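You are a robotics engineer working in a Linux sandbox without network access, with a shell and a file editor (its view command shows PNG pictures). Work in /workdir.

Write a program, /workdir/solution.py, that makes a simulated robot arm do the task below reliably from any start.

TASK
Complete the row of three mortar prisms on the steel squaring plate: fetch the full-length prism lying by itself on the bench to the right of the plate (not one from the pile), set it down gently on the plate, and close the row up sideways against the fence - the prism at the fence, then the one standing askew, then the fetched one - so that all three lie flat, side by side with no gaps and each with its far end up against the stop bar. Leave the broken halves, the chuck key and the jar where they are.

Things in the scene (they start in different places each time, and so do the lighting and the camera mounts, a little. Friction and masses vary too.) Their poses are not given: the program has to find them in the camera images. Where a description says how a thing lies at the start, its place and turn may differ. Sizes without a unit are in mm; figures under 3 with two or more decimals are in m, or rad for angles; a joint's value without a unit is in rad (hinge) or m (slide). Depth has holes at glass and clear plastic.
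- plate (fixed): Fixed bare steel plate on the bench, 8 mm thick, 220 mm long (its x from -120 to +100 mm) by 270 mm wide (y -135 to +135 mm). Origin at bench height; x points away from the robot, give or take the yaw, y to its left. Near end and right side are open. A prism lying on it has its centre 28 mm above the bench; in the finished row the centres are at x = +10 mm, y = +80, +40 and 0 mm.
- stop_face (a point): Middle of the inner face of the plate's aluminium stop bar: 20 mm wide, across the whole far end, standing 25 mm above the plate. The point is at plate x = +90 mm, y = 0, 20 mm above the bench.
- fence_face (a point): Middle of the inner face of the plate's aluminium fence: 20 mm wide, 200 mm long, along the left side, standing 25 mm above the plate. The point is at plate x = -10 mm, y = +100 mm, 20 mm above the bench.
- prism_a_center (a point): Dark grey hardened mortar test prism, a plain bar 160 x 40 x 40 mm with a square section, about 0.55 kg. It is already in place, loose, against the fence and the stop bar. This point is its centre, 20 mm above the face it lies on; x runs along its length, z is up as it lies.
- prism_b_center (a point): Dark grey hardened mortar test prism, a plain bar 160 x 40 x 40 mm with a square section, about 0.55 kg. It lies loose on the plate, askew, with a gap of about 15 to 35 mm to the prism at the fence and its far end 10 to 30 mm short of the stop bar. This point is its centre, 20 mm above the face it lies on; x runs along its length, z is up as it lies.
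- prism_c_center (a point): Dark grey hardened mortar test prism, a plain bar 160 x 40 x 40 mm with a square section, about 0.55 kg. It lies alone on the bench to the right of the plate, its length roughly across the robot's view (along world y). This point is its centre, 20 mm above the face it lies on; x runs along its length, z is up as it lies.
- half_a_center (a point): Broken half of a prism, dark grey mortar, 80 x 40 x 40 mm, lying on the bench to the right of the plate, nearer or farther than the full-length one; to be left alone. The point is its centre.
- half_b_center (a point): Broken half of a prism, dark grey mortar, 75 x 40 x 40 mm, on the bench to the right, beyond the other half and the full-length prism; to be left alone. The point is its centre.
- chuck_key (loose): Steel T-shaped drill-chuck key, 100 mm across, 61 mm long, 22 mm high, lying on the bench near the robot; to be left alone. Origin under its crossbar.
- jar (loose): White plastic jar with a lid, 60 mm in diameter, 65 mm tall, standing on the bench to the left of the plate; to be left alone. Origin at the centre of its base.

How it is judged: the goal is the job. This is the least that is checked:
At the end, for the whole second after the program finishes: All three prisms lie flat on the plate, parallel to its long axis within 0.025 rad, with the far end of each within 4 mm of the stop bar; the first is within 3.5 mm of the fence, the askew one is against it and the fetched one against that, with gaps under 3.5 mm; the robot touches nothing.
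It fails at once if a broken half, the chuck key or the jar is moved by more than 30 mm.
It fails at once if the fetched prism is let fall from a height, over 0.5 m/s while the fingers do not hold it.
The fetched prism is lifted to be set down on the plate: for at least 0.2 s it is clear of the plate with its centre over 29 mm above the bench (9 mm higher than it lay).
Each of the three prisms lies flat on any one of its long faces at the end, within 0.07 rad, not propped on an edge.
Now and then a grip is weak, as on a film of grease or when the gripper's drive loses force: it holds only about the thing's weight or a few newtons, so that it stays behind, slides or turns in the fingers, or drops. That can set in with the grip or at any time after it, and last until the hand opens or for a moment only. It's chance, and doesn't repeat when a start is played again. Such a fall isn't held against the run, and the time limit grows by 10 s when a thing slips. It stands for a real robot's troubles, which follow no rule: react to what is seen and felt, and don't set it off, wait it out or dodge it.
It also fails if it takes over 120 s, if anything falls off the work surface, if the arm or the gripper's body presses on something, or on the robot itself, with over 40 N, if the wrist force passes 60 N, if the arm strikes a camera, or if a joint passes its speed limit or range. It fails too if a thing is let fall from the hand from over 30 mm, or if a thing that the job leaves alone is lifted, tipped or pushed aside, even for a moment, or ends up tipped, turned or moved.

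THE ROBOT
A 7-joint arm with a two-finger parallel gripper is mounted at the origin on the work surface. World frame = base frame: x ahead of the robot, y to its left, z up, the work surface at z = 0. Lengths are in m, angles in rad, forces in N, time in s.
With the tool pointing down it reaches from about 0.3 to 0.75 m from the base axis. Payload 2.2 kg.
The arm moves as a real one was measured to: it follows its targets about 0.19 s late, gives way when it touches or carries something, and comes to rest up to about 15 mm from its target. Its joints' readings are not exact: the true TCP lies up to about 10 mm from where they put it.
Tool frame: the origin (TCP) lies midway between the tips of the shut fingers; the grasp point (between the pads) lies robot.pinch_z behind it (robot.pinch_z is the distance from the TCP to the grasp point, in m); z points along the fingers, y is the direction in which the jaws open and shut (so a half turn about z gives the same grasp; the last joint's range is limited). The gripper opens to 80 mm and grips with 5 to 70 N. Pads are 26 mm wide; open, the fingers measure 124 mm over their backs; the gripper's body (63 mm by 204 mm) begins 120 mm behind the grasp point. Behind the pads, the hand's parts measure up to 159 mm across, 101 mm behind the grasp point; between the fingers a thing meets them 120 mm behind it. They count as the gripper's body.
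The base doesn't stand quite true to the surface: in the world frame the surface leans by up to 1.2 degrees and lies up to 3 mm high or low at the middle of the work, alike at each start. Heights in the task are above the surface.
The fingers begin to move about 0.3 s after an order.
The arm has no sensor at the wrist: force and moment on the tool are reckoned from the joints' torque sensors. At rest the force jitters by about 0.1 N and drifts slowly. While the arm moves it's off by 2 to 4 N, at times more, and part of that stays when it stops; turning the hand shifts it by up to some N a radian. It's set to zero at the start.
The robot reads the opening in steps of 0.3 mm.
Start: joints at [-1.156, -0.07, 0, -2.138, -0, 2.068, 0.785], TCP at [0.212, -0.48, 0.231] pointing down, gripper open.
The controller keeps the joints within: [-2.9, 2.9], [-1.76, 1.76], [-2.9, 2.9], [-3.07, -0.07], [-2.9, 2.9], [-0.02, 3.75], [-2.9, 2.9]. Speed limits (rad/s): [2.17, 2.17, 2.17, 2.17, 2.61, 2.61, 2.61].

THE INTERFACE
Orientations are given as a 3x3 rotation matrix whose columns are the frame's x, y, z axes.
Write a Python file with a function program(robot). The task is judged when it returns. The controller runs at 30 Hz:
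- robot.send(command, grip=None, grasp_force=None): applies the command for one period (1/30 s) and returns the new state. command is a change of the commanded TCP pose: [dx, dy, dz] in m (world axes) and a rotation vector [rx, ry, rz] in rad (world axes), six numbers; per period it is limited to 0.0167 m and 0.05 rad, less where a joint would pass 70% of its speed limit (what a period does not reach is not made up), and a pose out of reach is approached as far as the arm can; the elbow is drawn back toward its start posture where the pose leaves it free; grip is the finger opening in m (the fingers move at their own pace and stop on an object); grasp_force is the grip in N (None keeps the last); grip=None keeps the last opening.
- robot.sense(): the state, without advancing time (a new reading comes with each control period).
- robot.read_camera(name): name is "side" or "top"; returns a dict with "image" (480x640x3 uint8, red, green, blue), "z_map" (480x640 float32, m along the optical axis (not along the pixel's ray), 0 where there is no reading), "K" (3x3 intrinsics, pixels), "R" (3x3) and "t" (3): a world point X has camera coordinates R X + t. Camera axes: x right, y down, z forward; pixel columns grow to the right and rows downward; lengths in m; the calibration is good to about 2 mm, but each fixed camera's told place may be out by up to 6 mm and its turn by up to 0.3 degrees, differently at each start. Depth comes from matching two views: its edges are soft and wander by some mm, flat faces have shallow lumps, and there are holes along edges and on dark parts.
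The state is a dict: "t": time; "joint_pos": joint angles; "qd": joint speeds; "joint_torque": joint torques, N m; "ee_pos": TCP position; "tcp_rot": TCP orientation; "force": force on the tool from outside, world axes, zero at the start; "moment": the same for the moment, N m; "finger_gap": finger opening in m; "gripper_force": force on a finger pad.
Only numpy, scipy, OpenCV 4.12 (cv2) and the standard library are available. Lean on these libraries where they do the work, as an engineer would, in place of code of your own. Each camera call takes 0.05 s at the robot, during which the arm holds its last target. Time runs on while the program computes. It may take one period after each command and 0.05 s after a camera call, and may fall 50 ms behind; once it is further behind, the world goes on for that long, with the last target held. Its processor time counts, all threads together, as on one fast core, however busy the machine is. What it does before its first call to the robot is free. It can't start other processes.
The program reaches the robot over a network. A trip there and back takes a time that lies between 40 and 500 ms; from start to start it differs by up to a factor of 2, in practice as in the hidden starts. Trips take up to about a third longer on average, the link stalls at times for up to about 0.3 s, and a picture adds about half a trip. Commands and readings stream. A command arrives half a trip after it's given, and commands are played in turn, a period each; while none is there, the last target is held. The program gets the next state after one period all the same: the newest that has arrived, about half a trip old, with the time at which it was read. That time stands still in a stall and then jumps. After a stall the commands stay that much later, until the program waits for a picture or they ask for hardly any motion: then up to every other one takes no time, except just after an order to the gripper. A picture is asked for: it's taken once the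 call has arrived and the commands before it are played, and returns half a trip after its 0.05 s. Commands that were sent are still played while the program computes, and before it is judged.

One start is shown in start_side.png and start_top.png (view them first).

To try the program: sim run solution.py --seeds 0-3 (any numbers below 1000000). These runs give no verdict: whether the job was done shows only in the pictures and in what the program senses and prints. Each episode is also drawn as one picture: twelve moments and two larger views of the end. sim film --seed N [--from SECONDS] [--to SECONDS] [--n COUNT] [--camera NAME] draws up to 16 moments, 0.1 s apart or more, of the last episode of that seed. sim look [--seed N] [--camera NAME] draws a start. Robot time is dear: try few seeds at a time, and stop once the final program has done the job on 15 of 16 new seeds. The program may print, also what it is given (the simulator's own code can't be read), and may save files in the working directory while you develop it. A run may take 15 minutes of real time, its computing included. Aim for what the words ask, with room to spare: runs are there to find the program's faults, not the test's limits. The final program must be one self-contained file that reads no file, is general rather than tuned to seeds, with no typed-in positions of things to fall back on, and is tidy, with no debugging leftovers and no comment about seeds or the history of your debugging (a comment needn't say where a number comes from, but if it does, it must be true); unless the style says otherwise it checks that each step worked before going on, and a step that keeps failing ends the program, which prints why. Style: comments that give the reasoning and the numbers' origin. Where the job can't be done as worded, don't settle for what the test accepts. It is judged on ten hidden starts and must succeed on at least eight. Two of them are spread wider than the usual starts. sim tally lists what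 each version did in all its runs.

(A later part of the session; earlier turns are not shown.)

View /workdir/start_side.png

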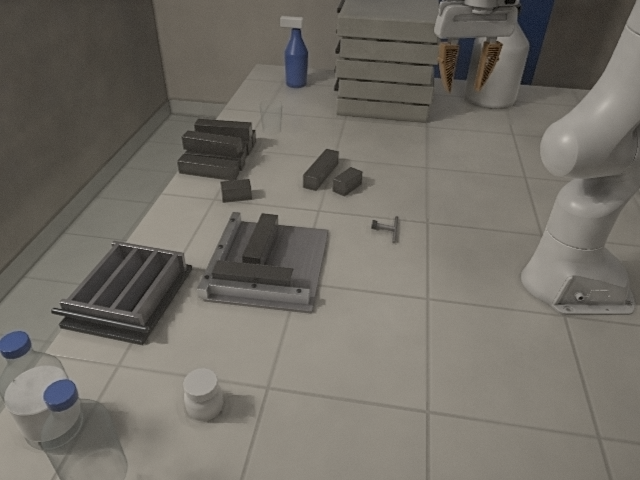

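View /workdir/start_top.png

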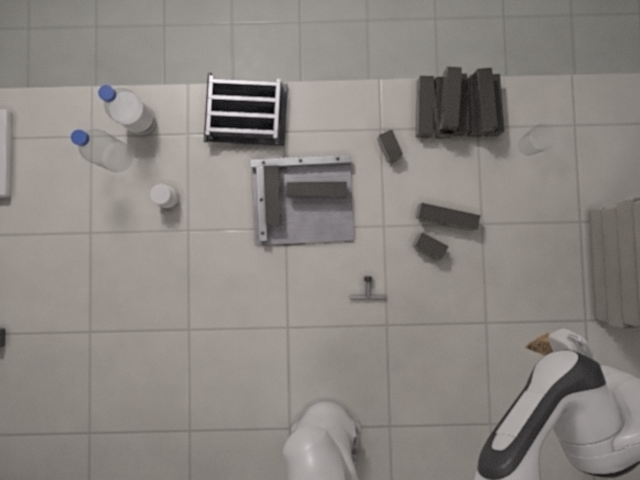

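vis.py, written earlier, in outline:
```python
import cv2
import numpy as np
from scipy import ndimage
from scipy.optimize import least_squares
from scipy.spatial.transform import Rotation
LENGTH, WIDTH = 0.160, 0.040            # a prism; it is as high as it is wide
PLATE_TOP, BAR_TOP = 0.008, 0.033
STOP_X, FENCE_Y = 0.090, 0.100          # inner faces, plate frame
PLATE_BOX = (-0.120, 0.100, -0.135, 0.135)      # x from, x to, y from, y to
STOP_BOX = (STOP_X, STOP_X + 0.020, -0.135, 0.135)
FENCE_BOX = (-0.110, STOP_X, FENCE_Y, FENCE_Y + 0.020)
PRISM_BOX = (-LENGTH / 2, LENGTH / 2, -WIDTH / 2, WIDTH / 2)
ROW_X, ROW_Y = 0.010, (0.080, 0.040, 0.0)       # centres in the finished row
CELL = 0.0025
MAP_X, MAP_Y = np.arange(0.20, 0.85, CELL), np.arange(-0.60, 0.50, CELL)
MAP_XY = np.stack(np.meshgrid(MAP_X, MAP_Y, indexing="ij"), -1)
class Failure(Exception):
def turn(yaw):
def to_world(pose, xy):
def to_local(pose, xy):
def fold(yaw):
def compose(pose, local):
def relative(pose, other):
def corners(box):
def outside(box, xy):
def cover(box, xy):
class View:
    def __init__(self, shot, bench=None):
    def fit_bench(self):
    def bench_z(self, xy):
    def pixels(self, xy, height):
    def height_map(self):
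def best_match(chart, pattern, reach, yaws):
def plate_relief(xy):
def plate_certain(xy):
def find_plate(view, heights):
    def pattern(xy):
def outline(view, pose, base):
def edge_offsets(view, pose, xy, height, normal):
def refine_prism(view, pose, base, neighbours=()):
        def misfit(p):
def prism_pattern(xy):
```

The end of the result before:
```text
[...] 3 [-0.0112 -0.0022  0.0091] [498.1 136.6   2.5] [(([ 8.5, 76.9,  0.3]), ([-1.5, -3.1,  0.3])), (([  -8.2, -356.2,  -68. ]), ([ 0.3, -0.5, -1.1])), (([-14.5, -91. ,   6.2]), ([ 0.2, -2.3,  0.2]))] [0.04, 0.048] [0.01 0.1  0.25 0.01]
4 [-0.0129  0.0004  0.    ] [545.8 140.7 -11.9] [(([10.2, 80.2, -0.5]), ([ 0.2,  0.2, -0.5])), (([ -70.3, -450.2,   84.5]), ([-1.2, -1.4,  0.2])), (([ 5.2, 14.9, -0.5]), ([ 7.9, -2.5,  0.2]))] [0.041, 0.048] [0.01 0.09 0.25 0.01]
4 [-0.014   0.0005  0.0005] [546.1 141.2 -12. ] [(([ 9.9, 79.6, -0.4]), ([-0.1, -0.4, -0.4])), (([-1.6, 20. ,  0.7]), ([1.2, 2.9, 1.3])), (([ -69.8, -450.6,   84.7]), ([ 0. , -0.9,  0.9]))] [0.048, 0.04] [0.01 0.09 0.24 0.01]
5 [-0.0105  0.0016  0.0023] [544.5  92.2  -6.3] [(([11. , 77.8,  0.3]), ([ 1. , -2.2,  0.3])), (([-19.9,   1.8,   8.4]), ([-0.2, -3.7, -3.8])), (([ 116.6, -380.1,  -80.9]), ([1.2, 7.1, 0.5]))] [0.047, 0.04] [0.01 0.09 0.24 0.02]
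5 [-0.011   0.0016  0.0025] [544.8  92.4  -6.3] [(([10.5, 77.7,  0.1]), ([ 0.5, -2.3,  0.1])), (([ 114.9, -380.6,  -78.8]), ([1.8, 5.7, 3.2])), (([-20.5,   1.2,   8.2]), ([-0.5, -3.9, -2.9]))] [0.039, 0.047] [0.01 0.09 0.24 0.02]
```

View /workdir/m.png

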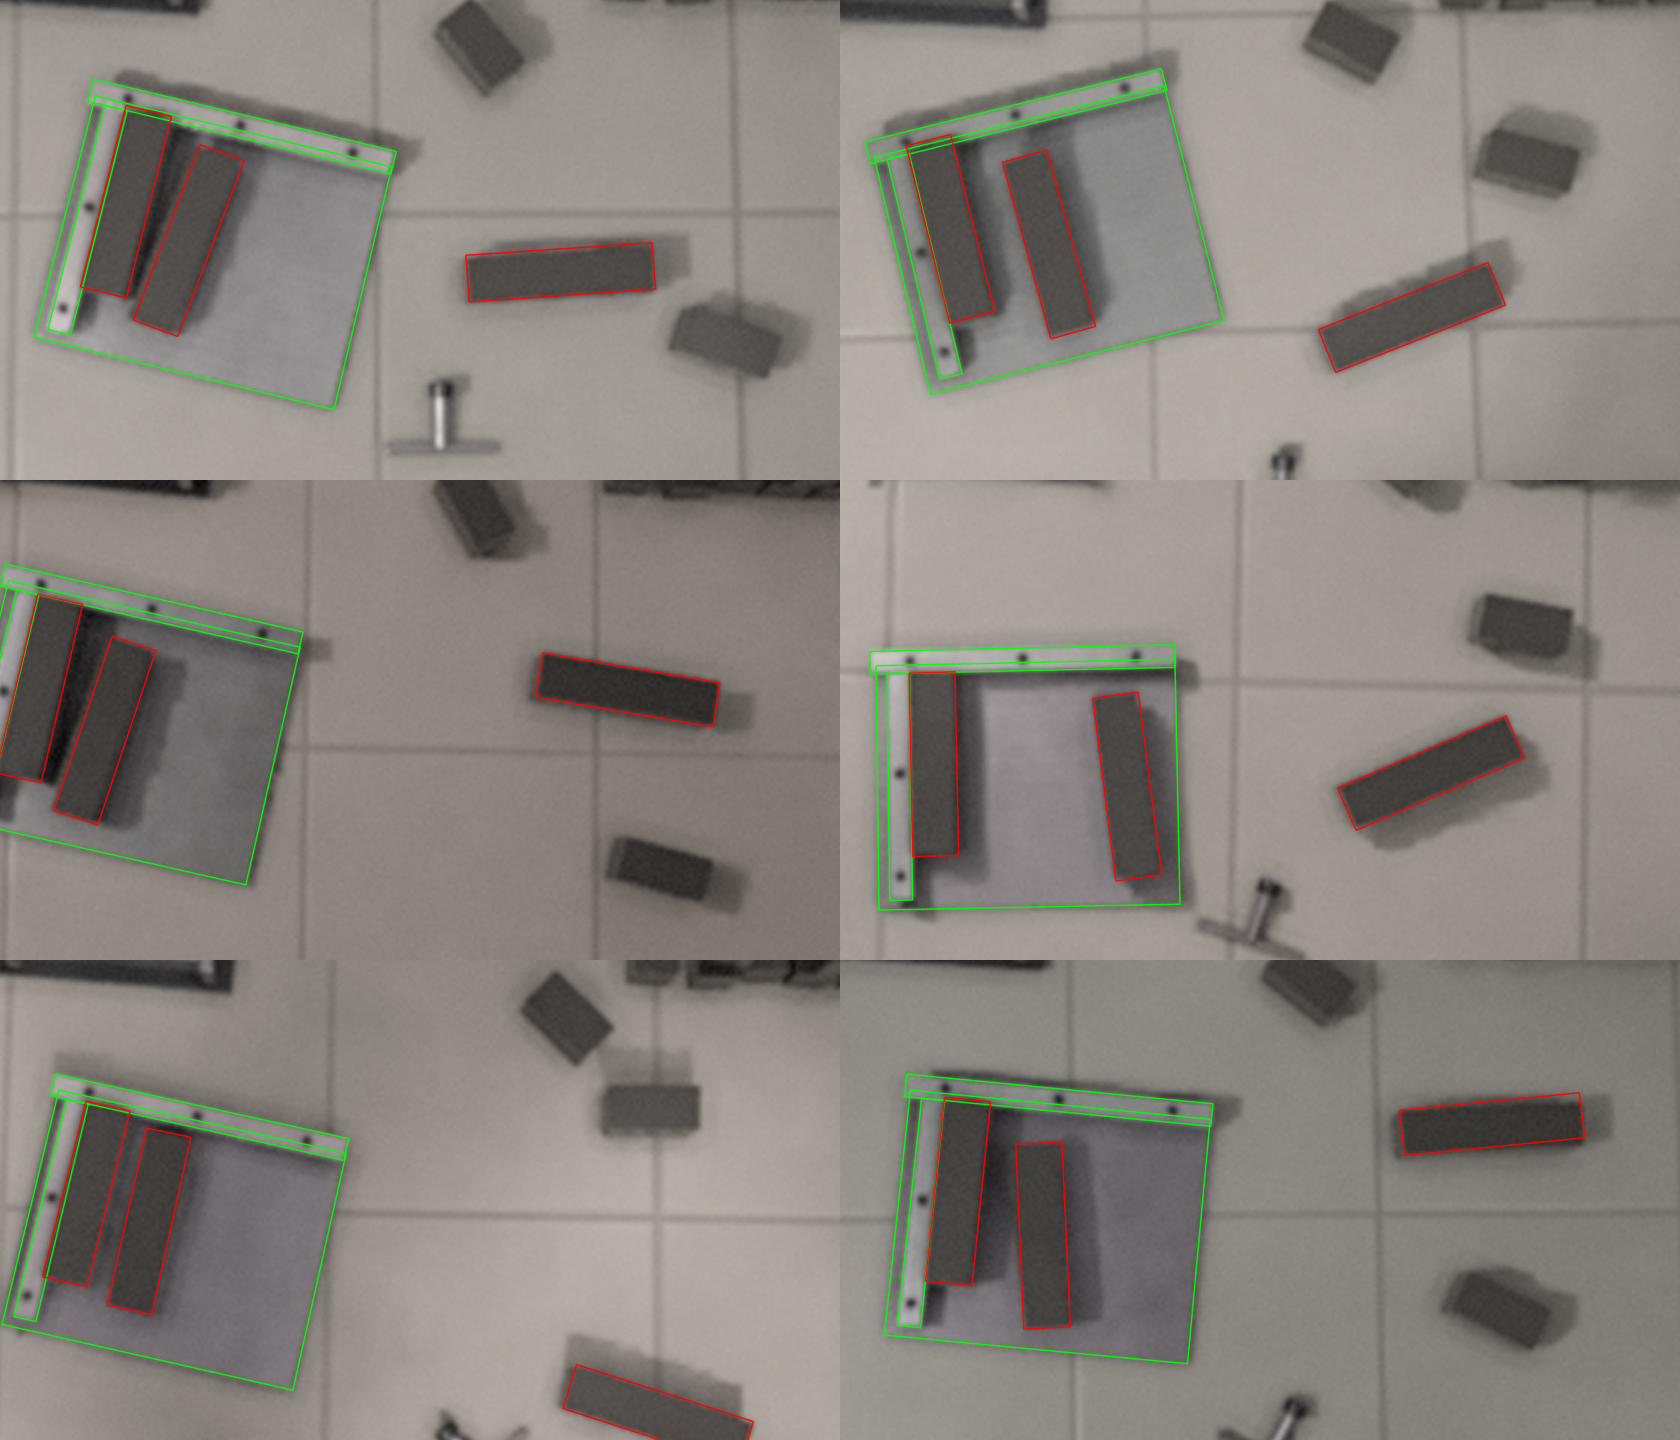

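```bash
cd /workdir; cat vis.py > ex.py; cat >> ex.py <<'E'
import pickle
def down(yaw):
    c,s=np.cos(yaw),np.sin(yaw); return np.array([[c,s,0],[s,-c,0],[0,0,-1.]])
def program(robot):
    log=[];pics=[]
    s=robot.sense(); st=dict(p=s['ee_pos'].copy(),yaw=np.arctan2(s['tcp_rot'][1,0],s['tcp_rot'][0,0]),tag='')
    def step(d=np.zeros(3),dy=0,**k):
        s=robot.send(np.r_[d,0,0,dy],**k); st['p']=st['p']+d; st['yaw']+=dy
        log.append((st['tag'],st['p'].copy(),st['yaw'],s)); return s
    def wait(T,**k):
        for _ in range(int(T*30)): s=step(**k)
        return s
    def move(p,yaw,v=.3):
        d=np.array(p)-st['p']; dy=yaw-st['yaw']; n=int(max(np.linalg.norm(d)/v,abs(dy)/1.2,.3)*30*1.57)+1
        for w in np.diff(.5-.5*np.cos(np.linspace(0,np.pi,n+1))): step(d*w,dy*w)
    def snap():
        pics.append((st['tag'],robot.read_camera('side'),robot.read_camera('top'),step()))
    v=View(robot.read_camera('top'));H=v.height_map();pl=find_plate(v,H);ps=find_prisms(v,H,pl)
    C=min([p for p,_ in ps],key=lambda p:p[1]); yaw=C[2] if C[2]<0 else C[2]-np.pi
    st['tag']='start';snap()
    st['tag']='overC'; move([*C[:2],.08],yaw); wait(1.5); snap()
    q=to_world(pl,(-.02,-.07))
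    st['tag']='overP'; move([*q,.08],pl[2]); wait(1.5); snap()
    st['tag']='closed'; wait(1.5,grip=0.); snap()
    st['tag']='touch'; f0=robot.sense()['force']
    for i in range(200):
        s=step(np.array([0,0,-.025/30]))
        if s['force'][2]-f0[2]>8: break
    wait(1.2); snap()
    st['tag']='up'; move([*q,.08],pl[2]); wait(1)
    st['tag']='turn'; move([*q,.08],pl[2]-np.pi/2); wait(1.5,grip=.08); snap()
    st['tag']='low'; move([*q,.022],pl[2]-np.pi/2,.1); wait(1); snap()
    st['tag']='push'; f0=robot.sense()['force']; u=np.r_[turn(pl[2])[:,1],0]
    for i in range(260):
        s=step(u*.025/30)
        if -(s['force']-f0)@u>14: break
    wait(1.2); snap()
    st['tag']='back'; move(st['p']-u*.04,st['yaw']); wait(1); snap()
    pickle.dump((log,pics,pl,ps,v.bench),open('/workdir/data/ex.pkl','wb'))
E
sim run ex.py --seeds 0; cat > pl.py <<'E'
import pickle,numpy as np,cv2
log,pics,pl,ps,b=pickle.load(open('data/ex.pkl','rb'))
np.set_printoptions(precision=1,suppress=True,linewidth=200)
for i,(tag,p,y,s) in enumerate(log):
    if i%6==0: R=s['tcp_rot'];print(tag,'%.2f'%s['t'],p*1000,(s['ee_pos']-p)*1000,np.degrees([np.arctan2(R[1,0],R[0,0])-y,R[0,2],R[1,2]]),s['force'],s['moment']*10,'%.1f'%(s['finger_gap']*1000))
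ims=[]
for tag,sd,tp,s in pics[1:]:
  for c in (sd,):
    u=c['K']@(c['R']@s['ee_pos']+c['t']);u=u[:2]/u[2]; x,y=int(u[0])-50,int(u[1])-80
    im=cv2.resize(c['image'][y:y+110,x:x+100,::-1],None,fx=4,fy=4,interpolation=cv2.INTER_CUBIC); cv2.circle(im,(int((u[0]-x+.5)*4),int((u[1]-y+.5)*4)),3,(0,255,0),-1); ims.append(cv2.convertScaleAbs(im,alpha=1.4))
cv2.imwrite('m.png',np.vstack([np.hstack(ims[:4]),np.hstack(ims[4:8])]))
E
python3 pl.py
```

View /workdir/m.png

```text
seed 0: ran (35.42 s, 0.44 s of it while the program computed)
  peaks (forces smoothed over 0.04 s; joint_speed as a share of its limit): {'wrist_N': 17.59, 'joint_speed': 0.45}
seed 0 drawn, picture: /workdir/pics/film_7_0.png
1 run
start 1.19 [ 211.1 -479.4  229.8] [-0. -0.  0.] [ 0.  -0.1  0.1] [ 0.1 -0.5  0.1] [-0.6 -0.4 -0.2] 80.4
overC 1.39 [ 216.9 -474.6  227.1] [-5.8 -4.8  2.7] [ 0.4 -0.1  0.1] [ 0.  -0.5 -0. ] [-0.7 -0.5 -0.2] 80.4
overC 1.59 [ 233.9 -460.6  219.2] [-22.7 -18.4  10.3] [ 1.5 -0.1  0.2] [-0.3  0.2  0.3] [0.5 0.4 0.2] 80.4
overC 1.79 [ 260.8 -438.5  206.6] [-43.7 -33.7  18.6] [ 2.9 -0.3  0.6] [-1.7 -0.3 -0.5] [-0.8  2.7  0.1] 80.4
overC 1.99 [ 295.8 -409.7  190.4] [-58.1 -46.7  24.9] [ 4.1 -0.6  0.9] [-1.9 -0.8 -1.3] [-1.9  3.4 -0.1] 80.4
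overC 2.19 [ 336.2 -376.4  171.5] [-67.5 -55.9  29.3] [ 5.  -0.9  0.8] [-1.  -1.4  0.6] [-2.3  0.6 -0.4] 80.4
overC 2.39 [ 379.3 -341.   151.5] [-74.2 -59.8  33.7] [ 5.6 -1.   0.5] [-1.8 -0.7 -0.7] [-1.3  2.9 -0.1] 80.4
overC 2.59 [ 421.8 -306.   131.7] [-76.3 -59.   36.3] [ 5.8 -1.   0.3] [-1.9  0.3 -1.4] [0.3 3.3 0.2] 80.4
overC 2.79 [ 460.7 -273.9  113.6] [-72.6 -53.4  34.7] [ 5.4 -0.7  0.4] [-0.5 -0.7  1. ] [-1.5  0.2 -0.3] 80.4
overC 2.99 [ 493.2 -247.2   98.5] [-66.9 -42.2  28.8] [ 4.6 -0.5  0.7] [-0.9  0.1 -1.5] [-0.1  1.3 -0.1] 80.4
overC 3.19 [ 517.  -227.6   87.4] [-56.2 -30.9  23. ] [ 3.7 -0.5  0.7] [-0.3 -0.5 -0.5] [-1.   0.1 -0.3] 80.4
overC 3.39 [ 530.4 -216.6   81.2] [-40.2 -17.6  15.4] [ 2.6 -0.6  0.7] [-1.9 -0.3 -0.8] [-0.6  3.  -0.5] 80.4
overC 3.59 [ 533.  -214.4   80. ] [-21.1  -1.5   6.1] [ 1.4 -0.6  0.9] [ 0.9  0.9 -1.6] [ 1.1 -1.7  0.2] 80.4
overC 3.79 [ 533.  -214.4   80. ] [-10.2   6.4   0.5] [ 0.6 -0.7  1.1] [-0.2 -1.  -0.3] [-2.1 -0.2 -0.7] 80.4
overC 3.99 [ 533.  -214.4   80. ] [-8.4  4.7 -0.4] [ 0.4 -0.8  0.9] [-1.5  1.1  0.7] [1.6 1.5 0.3] 80.4
overC 4.19 [ 533.  -214.4   80. ] [-8.6  2.5 -0.3] [ 0.3 -0.8  0.7] [ 0.   1.9 -1. ] [ 3.4 -0.8  0.9] 80.4
overC 4.39 [ 533.  -214.4   80. ] [-8.7  2.  -0.5] [ 0.3 -0.9  0.5] [ 0.1  0.7 -2.5] [ 1.5 -0.   0.3] 80.4
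overC 4.59 [ 533.  -214.4   80. ] [-8.8  1.5 -0.7] [ 0.4 -1.   0.3] [ 0.4  0.5 -0.8] [ 0.8 -1.1  0.2] 80.4
overC 4.79 [ 533.  -214.4   80. ] [-9.   0.8 -0.9] [ 0.4 -1.1  0.1] [-0.5  0.7 -1.3] [1.5 0.5 0.3] 80.4
overC 4.99 [ 533.  -214.4   80. ] [-9.2  0.2 -1. ] [ 0.4 -1.1 -0. ] [-0.4  0.8 -1.7] [2.  0.6 0.3] 80.4
overP 5.76 [ 533.  -210.9   80. ] [-9.2 -3.8 -1.2] [-0.8 -1.2 -0.2] [-0.  -0.1 -0.8] [ 0.1 -0.6 -0.1] 80.4
overP 5.96 [ 532.9 -193.1   80. ] [ -9.1 -21.6  -1.2] [-6.4 -1.2 -0.2] [ 0.1 -1.  -0.8] [-1.6 -1.3 -0.3] 80.4
overP 6.16 [ 532.8 -162.4   80. ] [ -6.6 -46.3  -1.2] [-14.1  -1.2  -0.2] [-0.9 -0.2 -1.6] [ 0.3  1.1 -0.1] 80.4
overP 6.36 [ 532.7 -123.    80. ] [ -1.9 -66.5  -3.4] [-20.   -1.3  -0.1] [-0.  -2.7 -0.1] [-4.2 -0.9 -0.9] 80.4
overP 6.56 [532.6 -80.2  80. ] [  1.8 -74.1  -6.7] [-23.3  -1.4   0.2] [-1.5 -1.  -1.9] [-1.2  2.2 -0.1] 80.4
overP 6.76 [532.5 -39.9  80. ] [  2.9 -71.2  -6.4] [-23.5  -1.4   0.4] [-3.4 -0.2 -1.6] [-0.4  5.7  0.6] 80.4
overP 6.96 [532.4  -7.4  80. ] [  2.3 -59.5  -5. ] [-20.6  -1.3   0.4] [-3.1 -1.  -1.6] [-2.2  5.3  0.5] 80.4
overP 7.16 [532.3  12.8  80. ] [  1.1 -40.6  -4.3] [-15.   -1.3   0.5] [-2.  -0.7 -0.3] [-1.6  3.2  0.4] 80.4
overP 7.36 [532.3  18.3  80. ] [  0.1 -17.   -4.1] [-7.6 -1.3  0.5] [-4.3  0.3 -0.7] [0.1 7.3 1.8] 80.4
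overP 7.56 [532.3  18.3  80. ] [-0.3 -1.3 -4.1] [-2.5 -1.3  0.5] [-3.9  0.1  0.2] [0.  6.4 1.8] 80.4
overP 7.76 [532.3  18.3  80. ] [-0.4  1.9 -4.2] [-1.  -1.3  0.4] [-2.7 -0.  -1.3] [-0.9  4.6  1.2] 80.4
overP 7.96 [532.3  18.3  80. ] [-0.4 -0.5 -4.6] [-0.8 -1.3  0.2] [-4.4 -0.8 -0.8] [-1.7  7.5  1.9] 80.4
overP 8.16 [532.3  18.3  80. ] [-0.3 -1.4 -4.8] [-0.7 -1.3  0. ] [-3.   0.6 -0.5] [0.9 4.9 1.5] 80.4
overP 8.36 [532.3  18.3  80. ] [-0.2 -1.8 -4.8] [-0.6 -1.3 -0.1] [-4.3 -0.7  0.7] [-0.6  6.9  1.7] 80.4
overP 8.56 [532.3  18.3  80. ] [-0.2 -2.4 -4.8] [-0.5 -1.2 -0.3] [-4.1  1.   0.4] [1.9 7.  1.9] 80.4
overP 8.76 [532.3  18.3  80. ] [-0.1 -3.1 -4.9] [-0.5 -1.2 -0.5] [-3.7  0.4 -0.9] [0.4 6.2 1.5] 80.4
closed 9.53 [532.3  18.3  80. ] [-0.  -3.5 -4.8] [-0.4 -1.2 -0.6] [-4.3 -0.5 -0.3] [-0.6  7.4  1.7] 80.4
closed 9.72 [532.3  18.3  80. ] [-0.  -3.6 -4.8] [-0.4 -1.2 -0.6] [-4.6 -1.2 -0.3] [-1.9  7.4  1.6] 80.4
closed 9.93 [532.3  18.3  80. ] [-0.1 -3.8 -4.9] [-0.4 -1.2 -0.6] [-4.1 -1.4  0.6] [-1.8  7.   1.6] 78.8
closed 10.12 [532.3  18.3  80. ] [-0.1 -3.7 -4.9] [-0.4 -1.2 -0.6] [-4.3 -0.6  0.6] [-0.7  7.1  1.6] 60.7
closed 10.32 [532.3  18.3  80. ] [-0.1 -3.7 -4.9] [-0.4 -1.2 -0.6] [-4.3 -1.   0.8] [-1.4  6.7  1.5] 40.7
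closed 10.53 [532.3  18.3  80. ] [-0.1 -3.7 -4.9] [-0.4 -1.2 -0.7] [-4.4 -0.7  0.4] [-0.7  7.2  1.7] 20.7
closed 10.72 [532.3  18.3  80. ] [-0.1 -3.8 -4.9] [-0.4 -1.2 -0.7] [-4.2 -0.8  0.7] [-0.6  6.6  1.6] 2.0
closed 10.93 [532.3  18.3  80. ] [-0.  -3.8 -4.9] [-0.4 -1.2 -0.7] [-4.4 -0.5  0.7] [-0.3  6.9  1.6] 0.5
touch 11.70 [532.3  18.3  75.8] [-0.  -3.8 -0.7] [-0.4 -1.2 -0.7] [-4.9 -0.4 -0.2] [-0.4  8.2  1.9] 0.5
touch 11.90 [532.3  18.3  70.8] [ 0.  -3.9  4.1] [-0.4 -1.2 -0.7] [-3.  -0.4 -0.6] [-0.6  5.1  1.2] 0.5
touch 12.10 [532.3  18.3  65.8] [-1.1 -4.1  7. ] [-0.4 -1.1 -0.7] [-3.7 -0.5 -0. ] [-0.3  6.1  1.4] 0.5
touch 12.30 [532.3  18.3  60.8] [-2.7 -4.2  9.3] [-0.4 -1.  -0.8] [-4.9  1.1 -0.2] [2.  8.1 2.2] 0.5
touch 12.50 [532.3  18.3  55.8] [-3.6 -4.2 10.8] [-0.4 -0.9 -0.8] [-1.2 -0.   0.8] [0.5 2.  0.4] 0.5
touch 12.70 [532.3  18.3  50.8] [-3.8 -4.1 10.8] [-0.4 -0.9 -0.7] [-3.6  0.2  0.2] [0.6 6.2 1.5] 0.5
touch 12.90 [532.3  18.3  45.8] [-3.8 -4.  10.5] [-0.4 -0.9 -0.7] [-4.3 -1.3  0.4] [-2.   7.2  1.4] 0.5
touch 13.10 [532.3  18.3  40.8] [-3.7 -4.  10.5] [-0.4 -0.9 -0.7] [-3.6  0.6  0. ] [1.4 5.9 1.6] 0.5
touch 13.30 [532.3  18.3  35.8] [-3.7 -3.9 10.6] [-0.4 -0.9 -0.7] [-4.9 -2.3 -0.2] [-3.4  8.1  1.6] 0.5
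touch 13.50 [532.3  18.3  30.8] [-3.7 -3.8 10.6] [-0.4 -0.9 -0.6] [-4.9  0.8  1.2] [2.2 8.1 2.2] 0.5
touch 13.70 [532.3  18.3  25.8] [-3.7 -3.7 10.7] [-0.4 -0.9 -0.6] [-3.9 -1.2  0. ] [-1.9  6.7  1.5] 0.5
touch 13.90 [532.3  18.3  20.8] [-3.7 -3.6 10.7] [-0.4 -0.9 -0.6] [-5.7  1.7  1.1] [3.8 9.4 2.6] 0.5
touch 14.10 [532.3  18.3  15.8] [-3.7 -3.5 10.7] [-0.4 -0.9 -0.6] [-4.5 -0.3  1. ] [-0.   7.3  1.7] 0.5
touch 14.30 [532.3  18.3  10.8] [-3.6 -3.4 10.7] [-0.4 -0.9 -0.6] [-4.9 -0.7  0.3] [-1.   8.4  1.8] 0.5
touch 14.50 [532.3  18.3   5.8] [-3.7 -3.4 10.8] [-0.4 -0.9 -0.5] [-4.3  0.   1.5] [0.7 7.  1.7] 0.5
touch 14.70 [532.3  18.3   0.8] [-3.7 -3.3 10.8] [-0.4 -0.9 -0.5] [-5.2  0.   4.3] [ 0.1 10.9  1.8] 0.5
touch 14.90 [532.3  18.3  -4.2] [-3.5 -3.3 15.8] [-0.4 -0.9 -0.5] [-6.3 -0.6  6.1] [-1.1 14.1  1.5] 0.5
touch 15.10 [532.3  18.3  -8.3] [-3.5 -3.3 19.7] [-0.4 -0.8 -0.5] [-7.5 -0.5  9.5] [-1.1 17.8  1.8] 0.5
touch 15.30 [532.3  18.3  -8.3] [-3.5 -3.3 19.5] [-0.4 -0.8 -0.5] [-8.4 -1.6 13.2] [-2.5 21.1  1.6] 0.5
touch 15.50 [532.3  18.3  -8.3] [-3.5 -3.2 19.5] [-0.4 -0.8 -0.5] [-8.9 -1.6 13.6] [-2.5 22.5  1.7] 0.5
touch 15.70 [532.3  18.3  -8.3] [-3.5 -3.3 19.5] [-0.4 -0.8 -0.5] [-8.7 -1.4 13.8] [-2.5 21.9  1.6] 0.5
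touch 15.90 [532.3  18.3  -8.3] [-3.5 -3.2 19.5] [-0.4 -0.8 -0.5] [-8.8 -1.3 13.8] [-2.3 22.2  1.6] 0.5
touch 16.10 [532.3  18.3  -8.3] [-3.5 -3.3 19.5] [-0.4 -0.8 -0.5] [-8.6 -1.1 14.1] [-2.  22.2  1.7] 0.5
touch 16.87 [532.3  18.3  -8.3] [-3.5 -3.3 19.5] [-0.4 -0.8 -0.5] [-8.9 -0.9 14. ] [-1.9 22.5  1.6] 0.5
up 17.07 [532.3  18.3  22.2] [ -3.5  -3.3 -11.1] [-0.4 -0.8 -0.5] [-8.8 -1.1 14. ] [-2.  22.4  1.8] 0.5
up 17.27 [532.3  18.3  71.6] [ -3.   -3.3 -59.7] [-0.4 -0.7 -0.5] [-6.2 -1.9  2.3] [-3.9 13.9  1.3] 0.5
up 17.47 [532.3  18.3  80. ] [  1.4  -3.6 -54. ] [-0.4 -0.1 -0.5] [-4.4 -2.3 -4.4] [-4.6  8.5  1.3] 0.5
up 17.67 [532.3  18.3  80. ] [  6.3  -4.2 -13.8] [-0.4  0.5 -0.7] [-5.2 -0.3 -0. ] [-0.8  9.3  2. ] 0.5
up 17.87 [532.3  18.3  80. ] [ 6.6 -3.7  0.9] [-0.4  0.9 -0.7] [-4.4  0.2 -1.8] [-0.3  8.6  1.8] 0.5
up 18.07 [532.3  18.3  80. ] [ 4.  -3.8 -1. ] [-0.4  0.6 -0.7] [-2.3  0.9  0.2] [1.6 4.2 1. ] 0.5
up 18.27 [532.3  18.3  80. ] [ 3.5 -4.  -1.4] [-0.4  0.6 -0.7] [-3.  -0.1 -1.2] [-0.5  5.8  1.1] 0.5
turn 18.47 [532.3  18.3  80. ] [ 3.5 -4.  -1.4] [ 0.1  0.6 -0.7] [-2.7 -0.8 -1. ] [-1.2  5.2  1. ] 0.5
turn 18.67 [532.3  18.3  80. ] [ 3.5 -4.  -1.4] [ 4.2  0.6 -0.7] [-3.  -0.4 -1. ] [-0.8  5.6  1. ] 0.5
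turn 18.87 [532.3  18.3  80. ] [ 3.4 -4.3 -1.4] [11.2  0.6 -0.5] [-2.3 -2.1 -0.4] [-3.6  4.5  0.6] 0.5
turn 19.07 [532.3  18.3  80. ] [ 3.4 -5.  -1.4] [17.2  0.5 -0.5] [-3.7 -0.8 -0.5] [-1.3  6.6  1.4] 0.5
turn 19.27 [532.3  18.3  80. ] [ 3.4 -4.8 -1.5] [21.6  0.5 -0.5] [-3.  -0.1 -1.7] [-0.4  5.8  1. ] 0.5
turn 19.47 [532.3  18.3  80. ] [ 3.4 -4.6 -1.5] [24.1  0.5 -0.5] [-1.8  1.3 -0. ] [2.8 3.  1. ] 0.5
turn 19.67 [532.3  18.3  80. ] [ 3.4 -4.7 -1.5] [24.4  0.5 -0.5] [-1.4  0.8 -0. ] [1.8 2.1 0.5] 0.5
turn 19.87 [532.3  18.3  80. ] [ 3.2 -4.6 -1.6] [22.5  0.5 -0.5] [-0.9  0.9 -1.8] [2.4 2.  0.5] 0.5
turn 20.07 [532.3  18.3  80. ] [ 3.1 -4.5 -1.6] [18.7  0.5 -0.5] [ 1.5  1.2 -0.3] [ 2.8 -2.7  0.6] 0.5
turn 20.27 [532.3  18.3  80. ] [ 2.9 -4.4 -1.6] [13.2  0.5 -0.5] [ 1.3 -0.7 -1.5] [-0.6 -2.2 -0.2] 0.5
turn 20.47 [532.3  18.3  80. ] [ 2.8 -4.3 -1.6] [ 6.7  0.5 -0.5] [ 3.8 -0.  -1. ] [ 0.8 -6.8  0.7] 0.5
turn 20.67 [532.3  18.3  80. ] [ 2.8 -4.3 -1.6] [ 2.3  0.5 -0.5] [ 2.6  0.  -1.8] [ 0.8 -4.4  0.4] 0.5
turn 20.87 [532.3  18.3  80. ] [ 2.8 -4.3 -1.6] [ 1.1  0.5 -0.5] [ 1.3 -0.9  0.3] [-1.4 -3.3 -0.1] 0.5
turn 21.07 [532.3  18.3  80. ] [ 2.8 -4.3 -1.6] [ 0.9  0.5 -0.5] [ 1.  -0.6 -0.3] [-0.5 -2.4 -0. ] 13.8
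turn 21.27 [532.3  18.3  80. ] [ 2.8 -4.3 -1.6] [ 0.8  0.5 -0.5] [ 1.1 -0.4  0.1] [-0.4 -2.6  0.1] 33.5
turn 21.47 [532.3  18.3  80. ] [ 2.8 -4.3 -1.6] [ 0.8  0.5 -0.5] [ 0.7 -0.  -0.1] [ 0.5 -2.2  0.2] 53.5
turn 21.67 [532.3  18.3  80. ] [ 2.8 -4.3 -1.6] [ 0.8  0.5 -0.5] [ 1.2  0.1 -0.6] [ 0.7 -2.5  0.3] 73.7
turn 21.87 [532.3  18.3  80. ] [ 2.8 -4.3 -1.6] [ 0.8  0.5 -0.5] [ 1.3  0.3 -0.1] [ 1.  -2.8  0.5] 79.9
low 22.63 [532.3  18.3  78.4] [ 2.8 -3.5 -0. ] [ 0.8  0.5 -0.5] [ 1.4  0.3 -0.9] [ 1.1 -2.8  0.5] 80.1
low 22.83 [532.3  18.3  66.4] [ 2.7 -3.5 11.9] [ 0.8  0.5 -0.5] [ 1.4  0.8 -0.5] [ 1.7 -2.8  0.6] 80.1
low 23.03 [532.3  18.3  47.8] [ 0.5 -3.4 28.2] [ 0.8  0.2 -0.5] [ 1.7 -2.7 -0.1] [-4.1 -3.7 -0.6] 80.1
low 23.23 [532.3  18.3  30.5] [-4.5 -3.8 34.1] [ 0.8 -0.8 -0.6] [1.7 0.4 1.2] [ 1.  -4.3  0.6] 80.1
low 23.43 [532.3  18.3  22.2] [-5.7 -4.1 23.3] [ 0.8 -1.  -0.7] [ 0.4 -0.1  1.2] [ 0.  -2.4  0. ] 80.1
low 23.63 [532.3  18.3  22. ] [-6.1 -4.4  6. ] [ 0.8 -1.2 -0.7] [ 0.3 -1.3  0.7] [-1.9 -2.4 -0.3] 80.1
low 23.83 [532.3  18.3  22. ] [-6.5 -4.4 -0.9] [ 0.9 -1.3 -0.7] [ 2.  -0.5 -1.4] [ 0.  -4.5  0.4] 80.1
low 24.03 [532.3  18.3  22. ] [-6.2 -4.3 -0.9] [ 0.8 -1.2 -0.7] [ 1.9 -0.5 -2.1] [ 0.5 -4.1  0.4] 80.1
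low 24.23 [532.3  18.3  22. ] [-6.1 -4.2 -0.9] [ 0.8 -1.2 -0.7] [ 2.4 -0.9 -1.9] [-0.5 -5.1  0.2] 80.1
low 24.43 [532.3  18.3  22. ] [-6.1 -4.1 -0.9] [ 0.8 -1.2 -0.6] [ 2.5 -1.8 -1.1] [-2.3 -5.1  0. ] 80.1
push 25.21 [533.1  21.5  22. ] [-6.9 -7.1 -0.9] [ 0.8 -1.2 -0.6] [ 0.7 -0.3 -0.9] [-0.  -2.3  0.1] 80.1
push 25.41 [534.3  26.4  22. ] [ -8.1 -11.5  -0.9] [ 0.8 -1.2 -0.6] [ 2.5 -1.  -0.6] [-1.3 -5.5  0.4] 80.1
push 25.61 [535.5  31.2  22. ] [ -9.4 -12.6  -0.9] [ 0.7 -1.2 -0.5] [ 2.3 -1.5 -0.9] [-2.1 -4.9 -0. ] 80.1
push 25.81 [536.7  36.1  22. ] [-10.6 -12.7  -0.9] [ 0.7 -1.2 -0.4] [ 0.3 -1.9 -0.3] [-2.8 -1.8 -0.5] 80.1
push 26.01 [537.9  41.   22. ] [-10.9 -13.3  -0.2] [ 0.6 -1.1 -0.2] [ 1.1 -1.1  1.4] [-1.8 -3.7 -0.1] 80.1
push 26.21 [539.1  45.8  22. ] [-10.8 -13.9   0.7] [ 0.5 -0.9 -0.1] [ 0.  -3.2 -2.7] [-4.4 -0.3 -1.1] 80.1
push 26.41 [540.3  50.7  22. ] [-10.8 -14.    1.2] [ 0.5 -0.8 -0.1] [-1.  -2.4 -0.9] [-3.8  0.8 -1.2] 80.1
push 26.61 [541.5  55.5  22. ] [-10.6 -13.7   1.1] [ 0.5 -0.8 -0. ] [ 0.6 -3.3 -2.2] [-4.8 -1.2 -1.1] 80.1
push 26.81 [542.7  60.4  22. ] [-10.2 -13.6   0.9] [ 0.4 -0.7  0. ] [ 1.7 -2.6 -0.8] [-3.8 -3.9 -0.5] 80.1
push 26.92 [543.9  65.2  22. ] [-10.6 -15.8   0.8] [ 0.4 -0.6  0. ] [ 0.6 -2.4 -1.7] [-3.5 -1.5 -0.7] 80.1
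push 27.21 [545.1  70.1  22. ] [ -9.7 -13.8   0.7] [ 0.4 -0.5  0.1] [ 0.6 -0.6 -1.1] [-0.5 -2.1 -0.2] 80.1
push 27.41 [546.3  74.9  22. ] [-10.2 -17.2   0.5] [ 0.4 -0.5  0.1] [ 2.4 -1.2 -1. ] [-1.3 -5.1  0.2] 80.1
push 27.61 [547.5  79.8  22. ] [-10.1 -18.4   0.6] [ 0.3 -0.4  0.1] [ 0.4 -1.3 -1.3] [-1.5 -1.4 -0.3] 80.1
push 27.81 [548.7  84.6  22. ] [ -9.9 -17.7   0.5] [ 0.3 -0.3  0.2] [-0.7 -2.8 -0.3] [-4.8  0.6 -1.2] 80.1
push 28.01 [549.9  89.5  22. ] [ -9.5 -17.4   0.4] [ 0.3 -0.2  0.2] [-0.3 -1.1 -0.8] [-1.2 -0.2 -0.4] 80.1
push 28.21 [551.1  94.3  22. ] [ -9.2 -17.6   0.3] [ 0.3 -0.1  0.3] [ 0.2 -2.  -1.8] [-3.7 -0.5 -0.9] 80.1
push 28.41 [552.3  99.2  22. ] [ -8.8 -18.7   0.2] [ 0.2 -0.   0.3] [ 1.8 -2.3 -0.9] [-4.1 -3.6 -0.5] 80.1
push 28.61 [553.5 104.   22. ] [ -8.3 -18.7   0.1] [0.2 0.1 0.3] [ 1.9 -1.2 -1.4] [-2.3 -3.7 -0.1] 80.1
push 28.81 [554.7 108.9  22. ] [ -7.9 -18.5  -0. ] [0.2 0.2 0.4] [-0.1 -0.4 -1.5] [-1.3  0.4  0.1] 80.1
push 29.01 [556.  113.8  22. ] [ -7.9 -19.3  -0.1] [0.3 0.2 0.3] [ 0.3 -5.8  0.7] [-14.9   0.1   0.8] 79.9
push 29.21 [557.2 118.6  22. ] [ -9.  -24.1  -0.1] [0.3 0.1 0.3] [-0.6 -7.5 -0.2] [-18.2   2.2   0.7] 80.1
push 29.41 [558.4 123.5  22. ] [-10.1 -28.8  -0.2] [ 0.4 -0.1  0.1] [-0.5 -9.3 -0.5] [-23.2   2.5   2.1] 79.9
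push 29.61 [559.6 128.3  22. ] [-11.2 -33.6  -0.2] [ 0.6 -0.3 -0.2] [ -1.7 -10.7  -0.6] [-27.9   5.5   3.1] 79.9
push 29.81 [560.8 133.2  22. ] [-12.4 -38.4  -0.3] [ 0.7 -0.5 -0.4] [ -1.6 -11.1   0.2] [-30.5   5.5   4.3] 79.9
push 30.01 [562. 138.  22.] [-13.5 -43.2  -0.3] [ 0.7 -0.7 -0.7] [ -2.  -13.3   1.3] [-36.2   6.1   5.1] 79.9
push 30.15 [562.2 138.8  22. ] [-13.6 -44.   -0.3] [ 0.8 -0.8 -0.9] [ -2.  -15.    2.3] [-40.3   6.2   5.8] 79.9
push 30.41 [562.2 138.8  22. ] [-13.5 -43.9  -0.4] [ 0.9 -1.1 -1.2] [ -2.  -17.4   1.8] [-46.9   7.2   6.6] 80.1
push 30.61 [562.2 138.8  22. ] [-13.5 -44.   -0.4] [ 0.9 -1.2 -1.5] [ -2.  -18.3   2.7] [-49.2   7.3   6.7] 80.1
push 30.81 [562.2 138.8  22. ] [-13.5 -44.   -0.4] [ 0.9 -1.3 -1.5] [ -2.7 -18.    3.3] [-48.6   7.9   6.7] 80.1
push 31.01 [562.2 138.8  22. ] [-13.5 -44.   -0.4] [ 0.9 -1.3 -1.5] [ -2.4 -18.1   3.1] [-48.8   7.9   6.6] 80.1
push 31.21 [562.2 138.8  22. ] [-13.5 -44.   -0.4] [ 0.9 -1.3 -1.5] [ -2.6 -18.1   3.2] [-48.9   7.8   6.7] 80.1
back 31.99 [560.6 132.4  22. ] [-11.9 -37.6  -0.4] [ 0.9 -1.3 -1.5] [ -2.2 -18.3   3.1] [-49.    7.5   6.7] 80.1
back 32.19 [555.  109.7  22. ] [ -6.3 -15.   -0.4] [ 0.9 -1.3 -1.5] [ -2.6 -16.9   3.2] [-45.3   8.3   6.5] 80.1
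back 32.39 [552.5 100.   22. ] [-4.  -5.8 -0.5] [ 0.8 -1.3 -1.5] [-1.2 -7.8  2.9] [-20.3   5.3   4.9] 80.1
back 32.59 [552.5 100.   22. ] [-4.3 -6.5 -0.8] [ 0.5 -1.4 -1.4] [ 1.  -4.9  0.1] [-9.2 -1.9  0.7] 80.1
back 32.79 [552.5 100.   22. ] [-4.4 -6.7 -1.1] [ 0.2 -1.4 -1.2] [-0.3 -4.1  2.2] [-8.6 -0.4  0.9] 80.1
back 32.99 [552.5 100.   22. ] [-4.4 -6.7 -1.1] [ 0.2 -1.4 -1.2] [-0.6 -4.   2.2] [-8.5  0.6  0.7] 80.1
back 33.19 [552.5 100.   22. ] [-4.4 -6.7 -1.1] [ 0.2 -1.4 -1.2] [-0.5 -3.9  2.4] [-8.4  0.4  0.7] 80.1
back 33.96 [552.5 100.   22. ] [-4.4 -6.7 -1.1] [ 0.2 -1.4 -1.2] [-0.6 -3.9  2.3] [-8.4  0.5  0.8] 80.1
```

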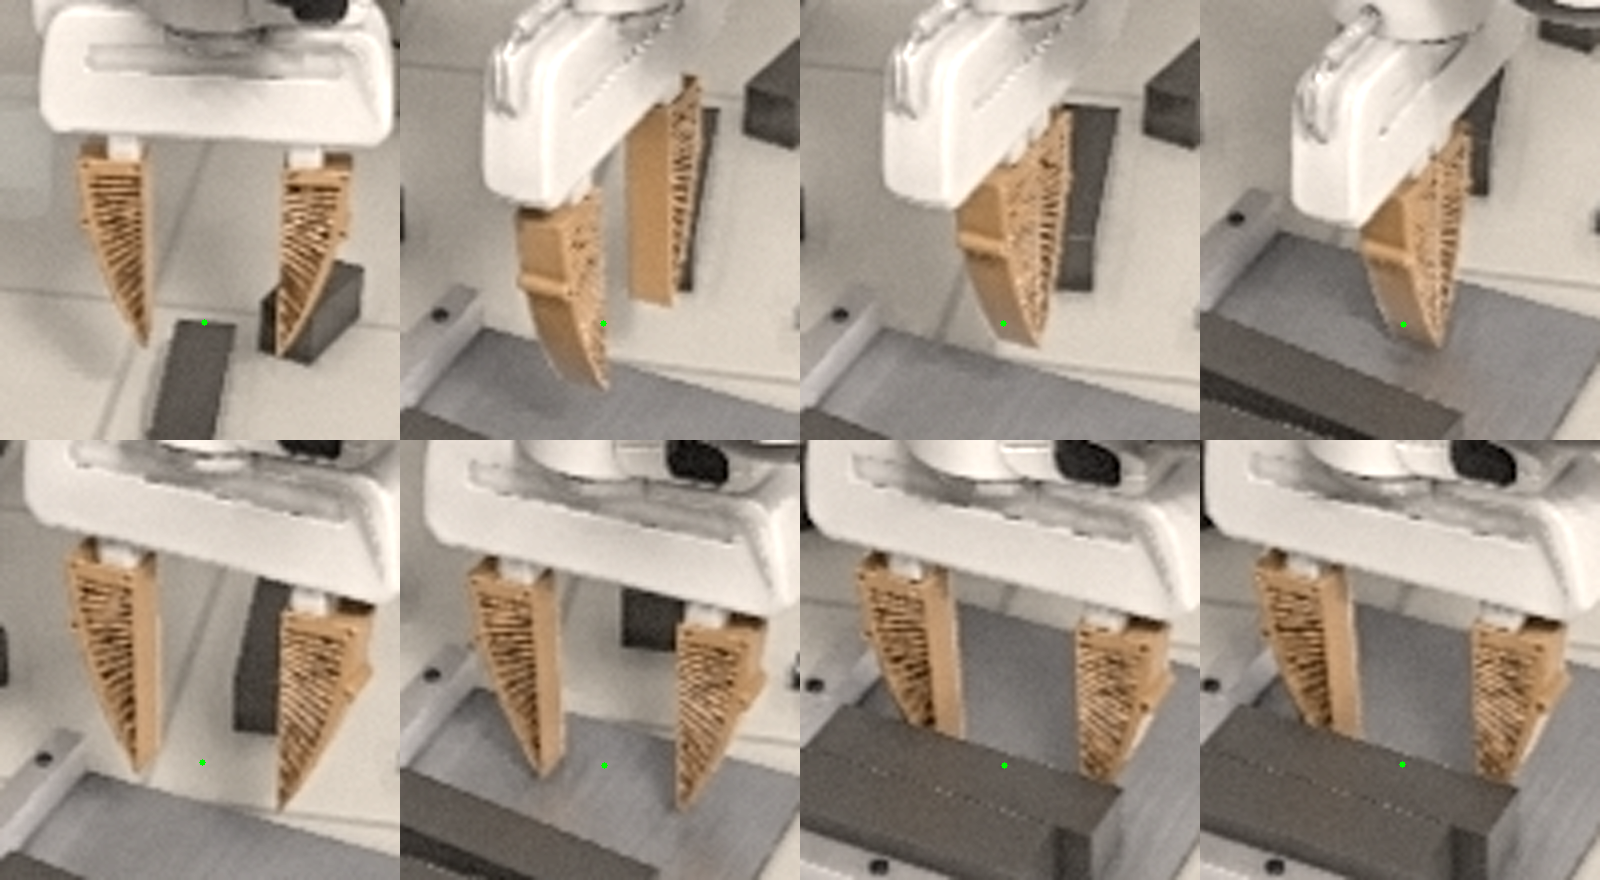

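```bash
cd /workdir; cat > p2.py <<'E'
import pickle,numpy as np,cv2
from vis import *
log,pics,pl,ps,b=pickle.load(open('data/ex.pkl','rb'))
ims=[];hs=[]
for k,ci in ((0,2),(1,2),(0,1),(1,1)):
    c=pics[k][ci]; s=pics[k][3]
    u=c['K']@(c['R']@s['ee_pos']+c['t']);dz=u[2];u=u[:2]/u[2]; x,y=int(u[0])-50,int(u[1])-(50 if ci==2 else 70)
    im=cv2.resize(c['image'][y:y+100,x:x+100,::-1],None,fx=4,fy=4,interpolation=cv2.INTER_NEAREST); cv2.circle(im,(int((u[0]-x+.5)*4),int((u[1]-y+.5)*4)),3,(0,255,0),-1); ims.append(cv2.convertScaleAbs(im,alpha=1.4))
    v=View(c); loc=(v.cloud-s['ee_pos'])@s['tcp_rot']
    h=cv2.applyColorMap(np.clip((loc[...,0]+.04)/.08*255,0,255).astype('u1'),cv2.COLORMAP_TURBO); h[~v.valid]=0
    hs.append(cv2.resize(h[y:y+100,x:x+100],None,fx=4,fy=4,interpolation=cv2.INTER_NEAREST)); print(v.bench)
cv2.imwrite('m.png',np.vstack([np.hstack(ims),np.hstack(hs)]))
E
python3 p2.py
```

View /workdir/m.png

```text
[-0.0121901   0.00298451  0.01028254]
[-0.01248853  0.0027921   0.01041366]
[-0.01623669  0.0034207   0.00206854]
[-0.01632932  0.00340743  0.00214155]
```

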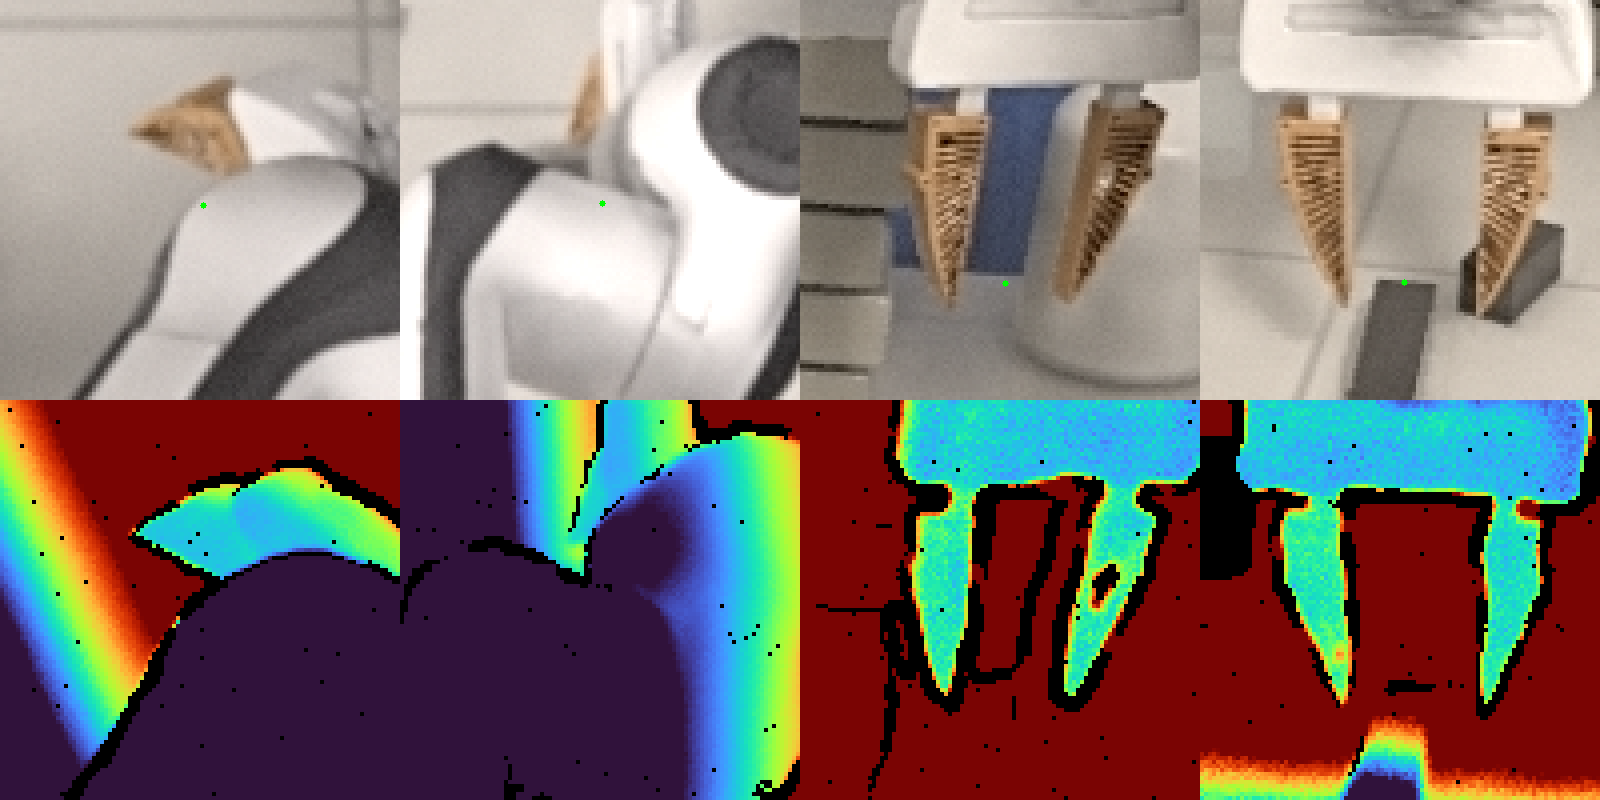

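```bash
cd /workdir; cat > p3.py <<'E'
import pickle,numpy as np,cv2
from vis import *
log,pics,pl,ps,b=pickle.load(open('data/ex.pkl','rb'))
ims=[]
for k in (1,5,6):
    c=pics[k][1]; s=pics[k][3]; v=View(c)
    lab=cv2.cvtColor(c['image'],cv2.COLOR_RGB2HSV)
    m=(lab[...,0]>5)&(lab[...,0]<22)&(lab[...,1]>85)&v.valid
    loc=(v.cloud-s['ee_pos'])@s['tcp_rot']; m&=np.abs(loc).max(-1)<.15
    x0=np.median(loc[m][:,0]); print(x0)
    yy,zz=np.meshgrid(np.arange(-.1,.1,.0004),np.arange(-.15,.03,.0004))
    P=np.stack([yy*0+x0,yy,zz],-1)@s['tcp_rot'].T+s['ee_pos']; u=(P@c['R'].T+c['t'])@c['K'].T; u=(u[...,:2]/u[...,2:]).astype('f4')
    im=cv2.convertScaleAbs(cv2.remap(c['image'][...,::-1].copy(),u,None,cv2.INTER_CUBIC),alpha=1.4)
    sat=cv2.remap(lab[...,1].copy(),u,None,cv2.INTER_LINEAR)
    for z in range(0,450,25): im[z,::3]=(0,255,0)
    for z in range(0,500,25): im[::3,z]=(0,255,0)
    ims.append(np.vstack([im,cv2.cvtColor(sat,cv2.COLOR_GRAY2BGR)]))
cv2.imwrite('m.png',np.hstack(ims))
E
python3 p3.py
```

View /workdir/m.png

```text
-0.011116577636480808
-0.008088703203338227
-0.009154375642503824
```

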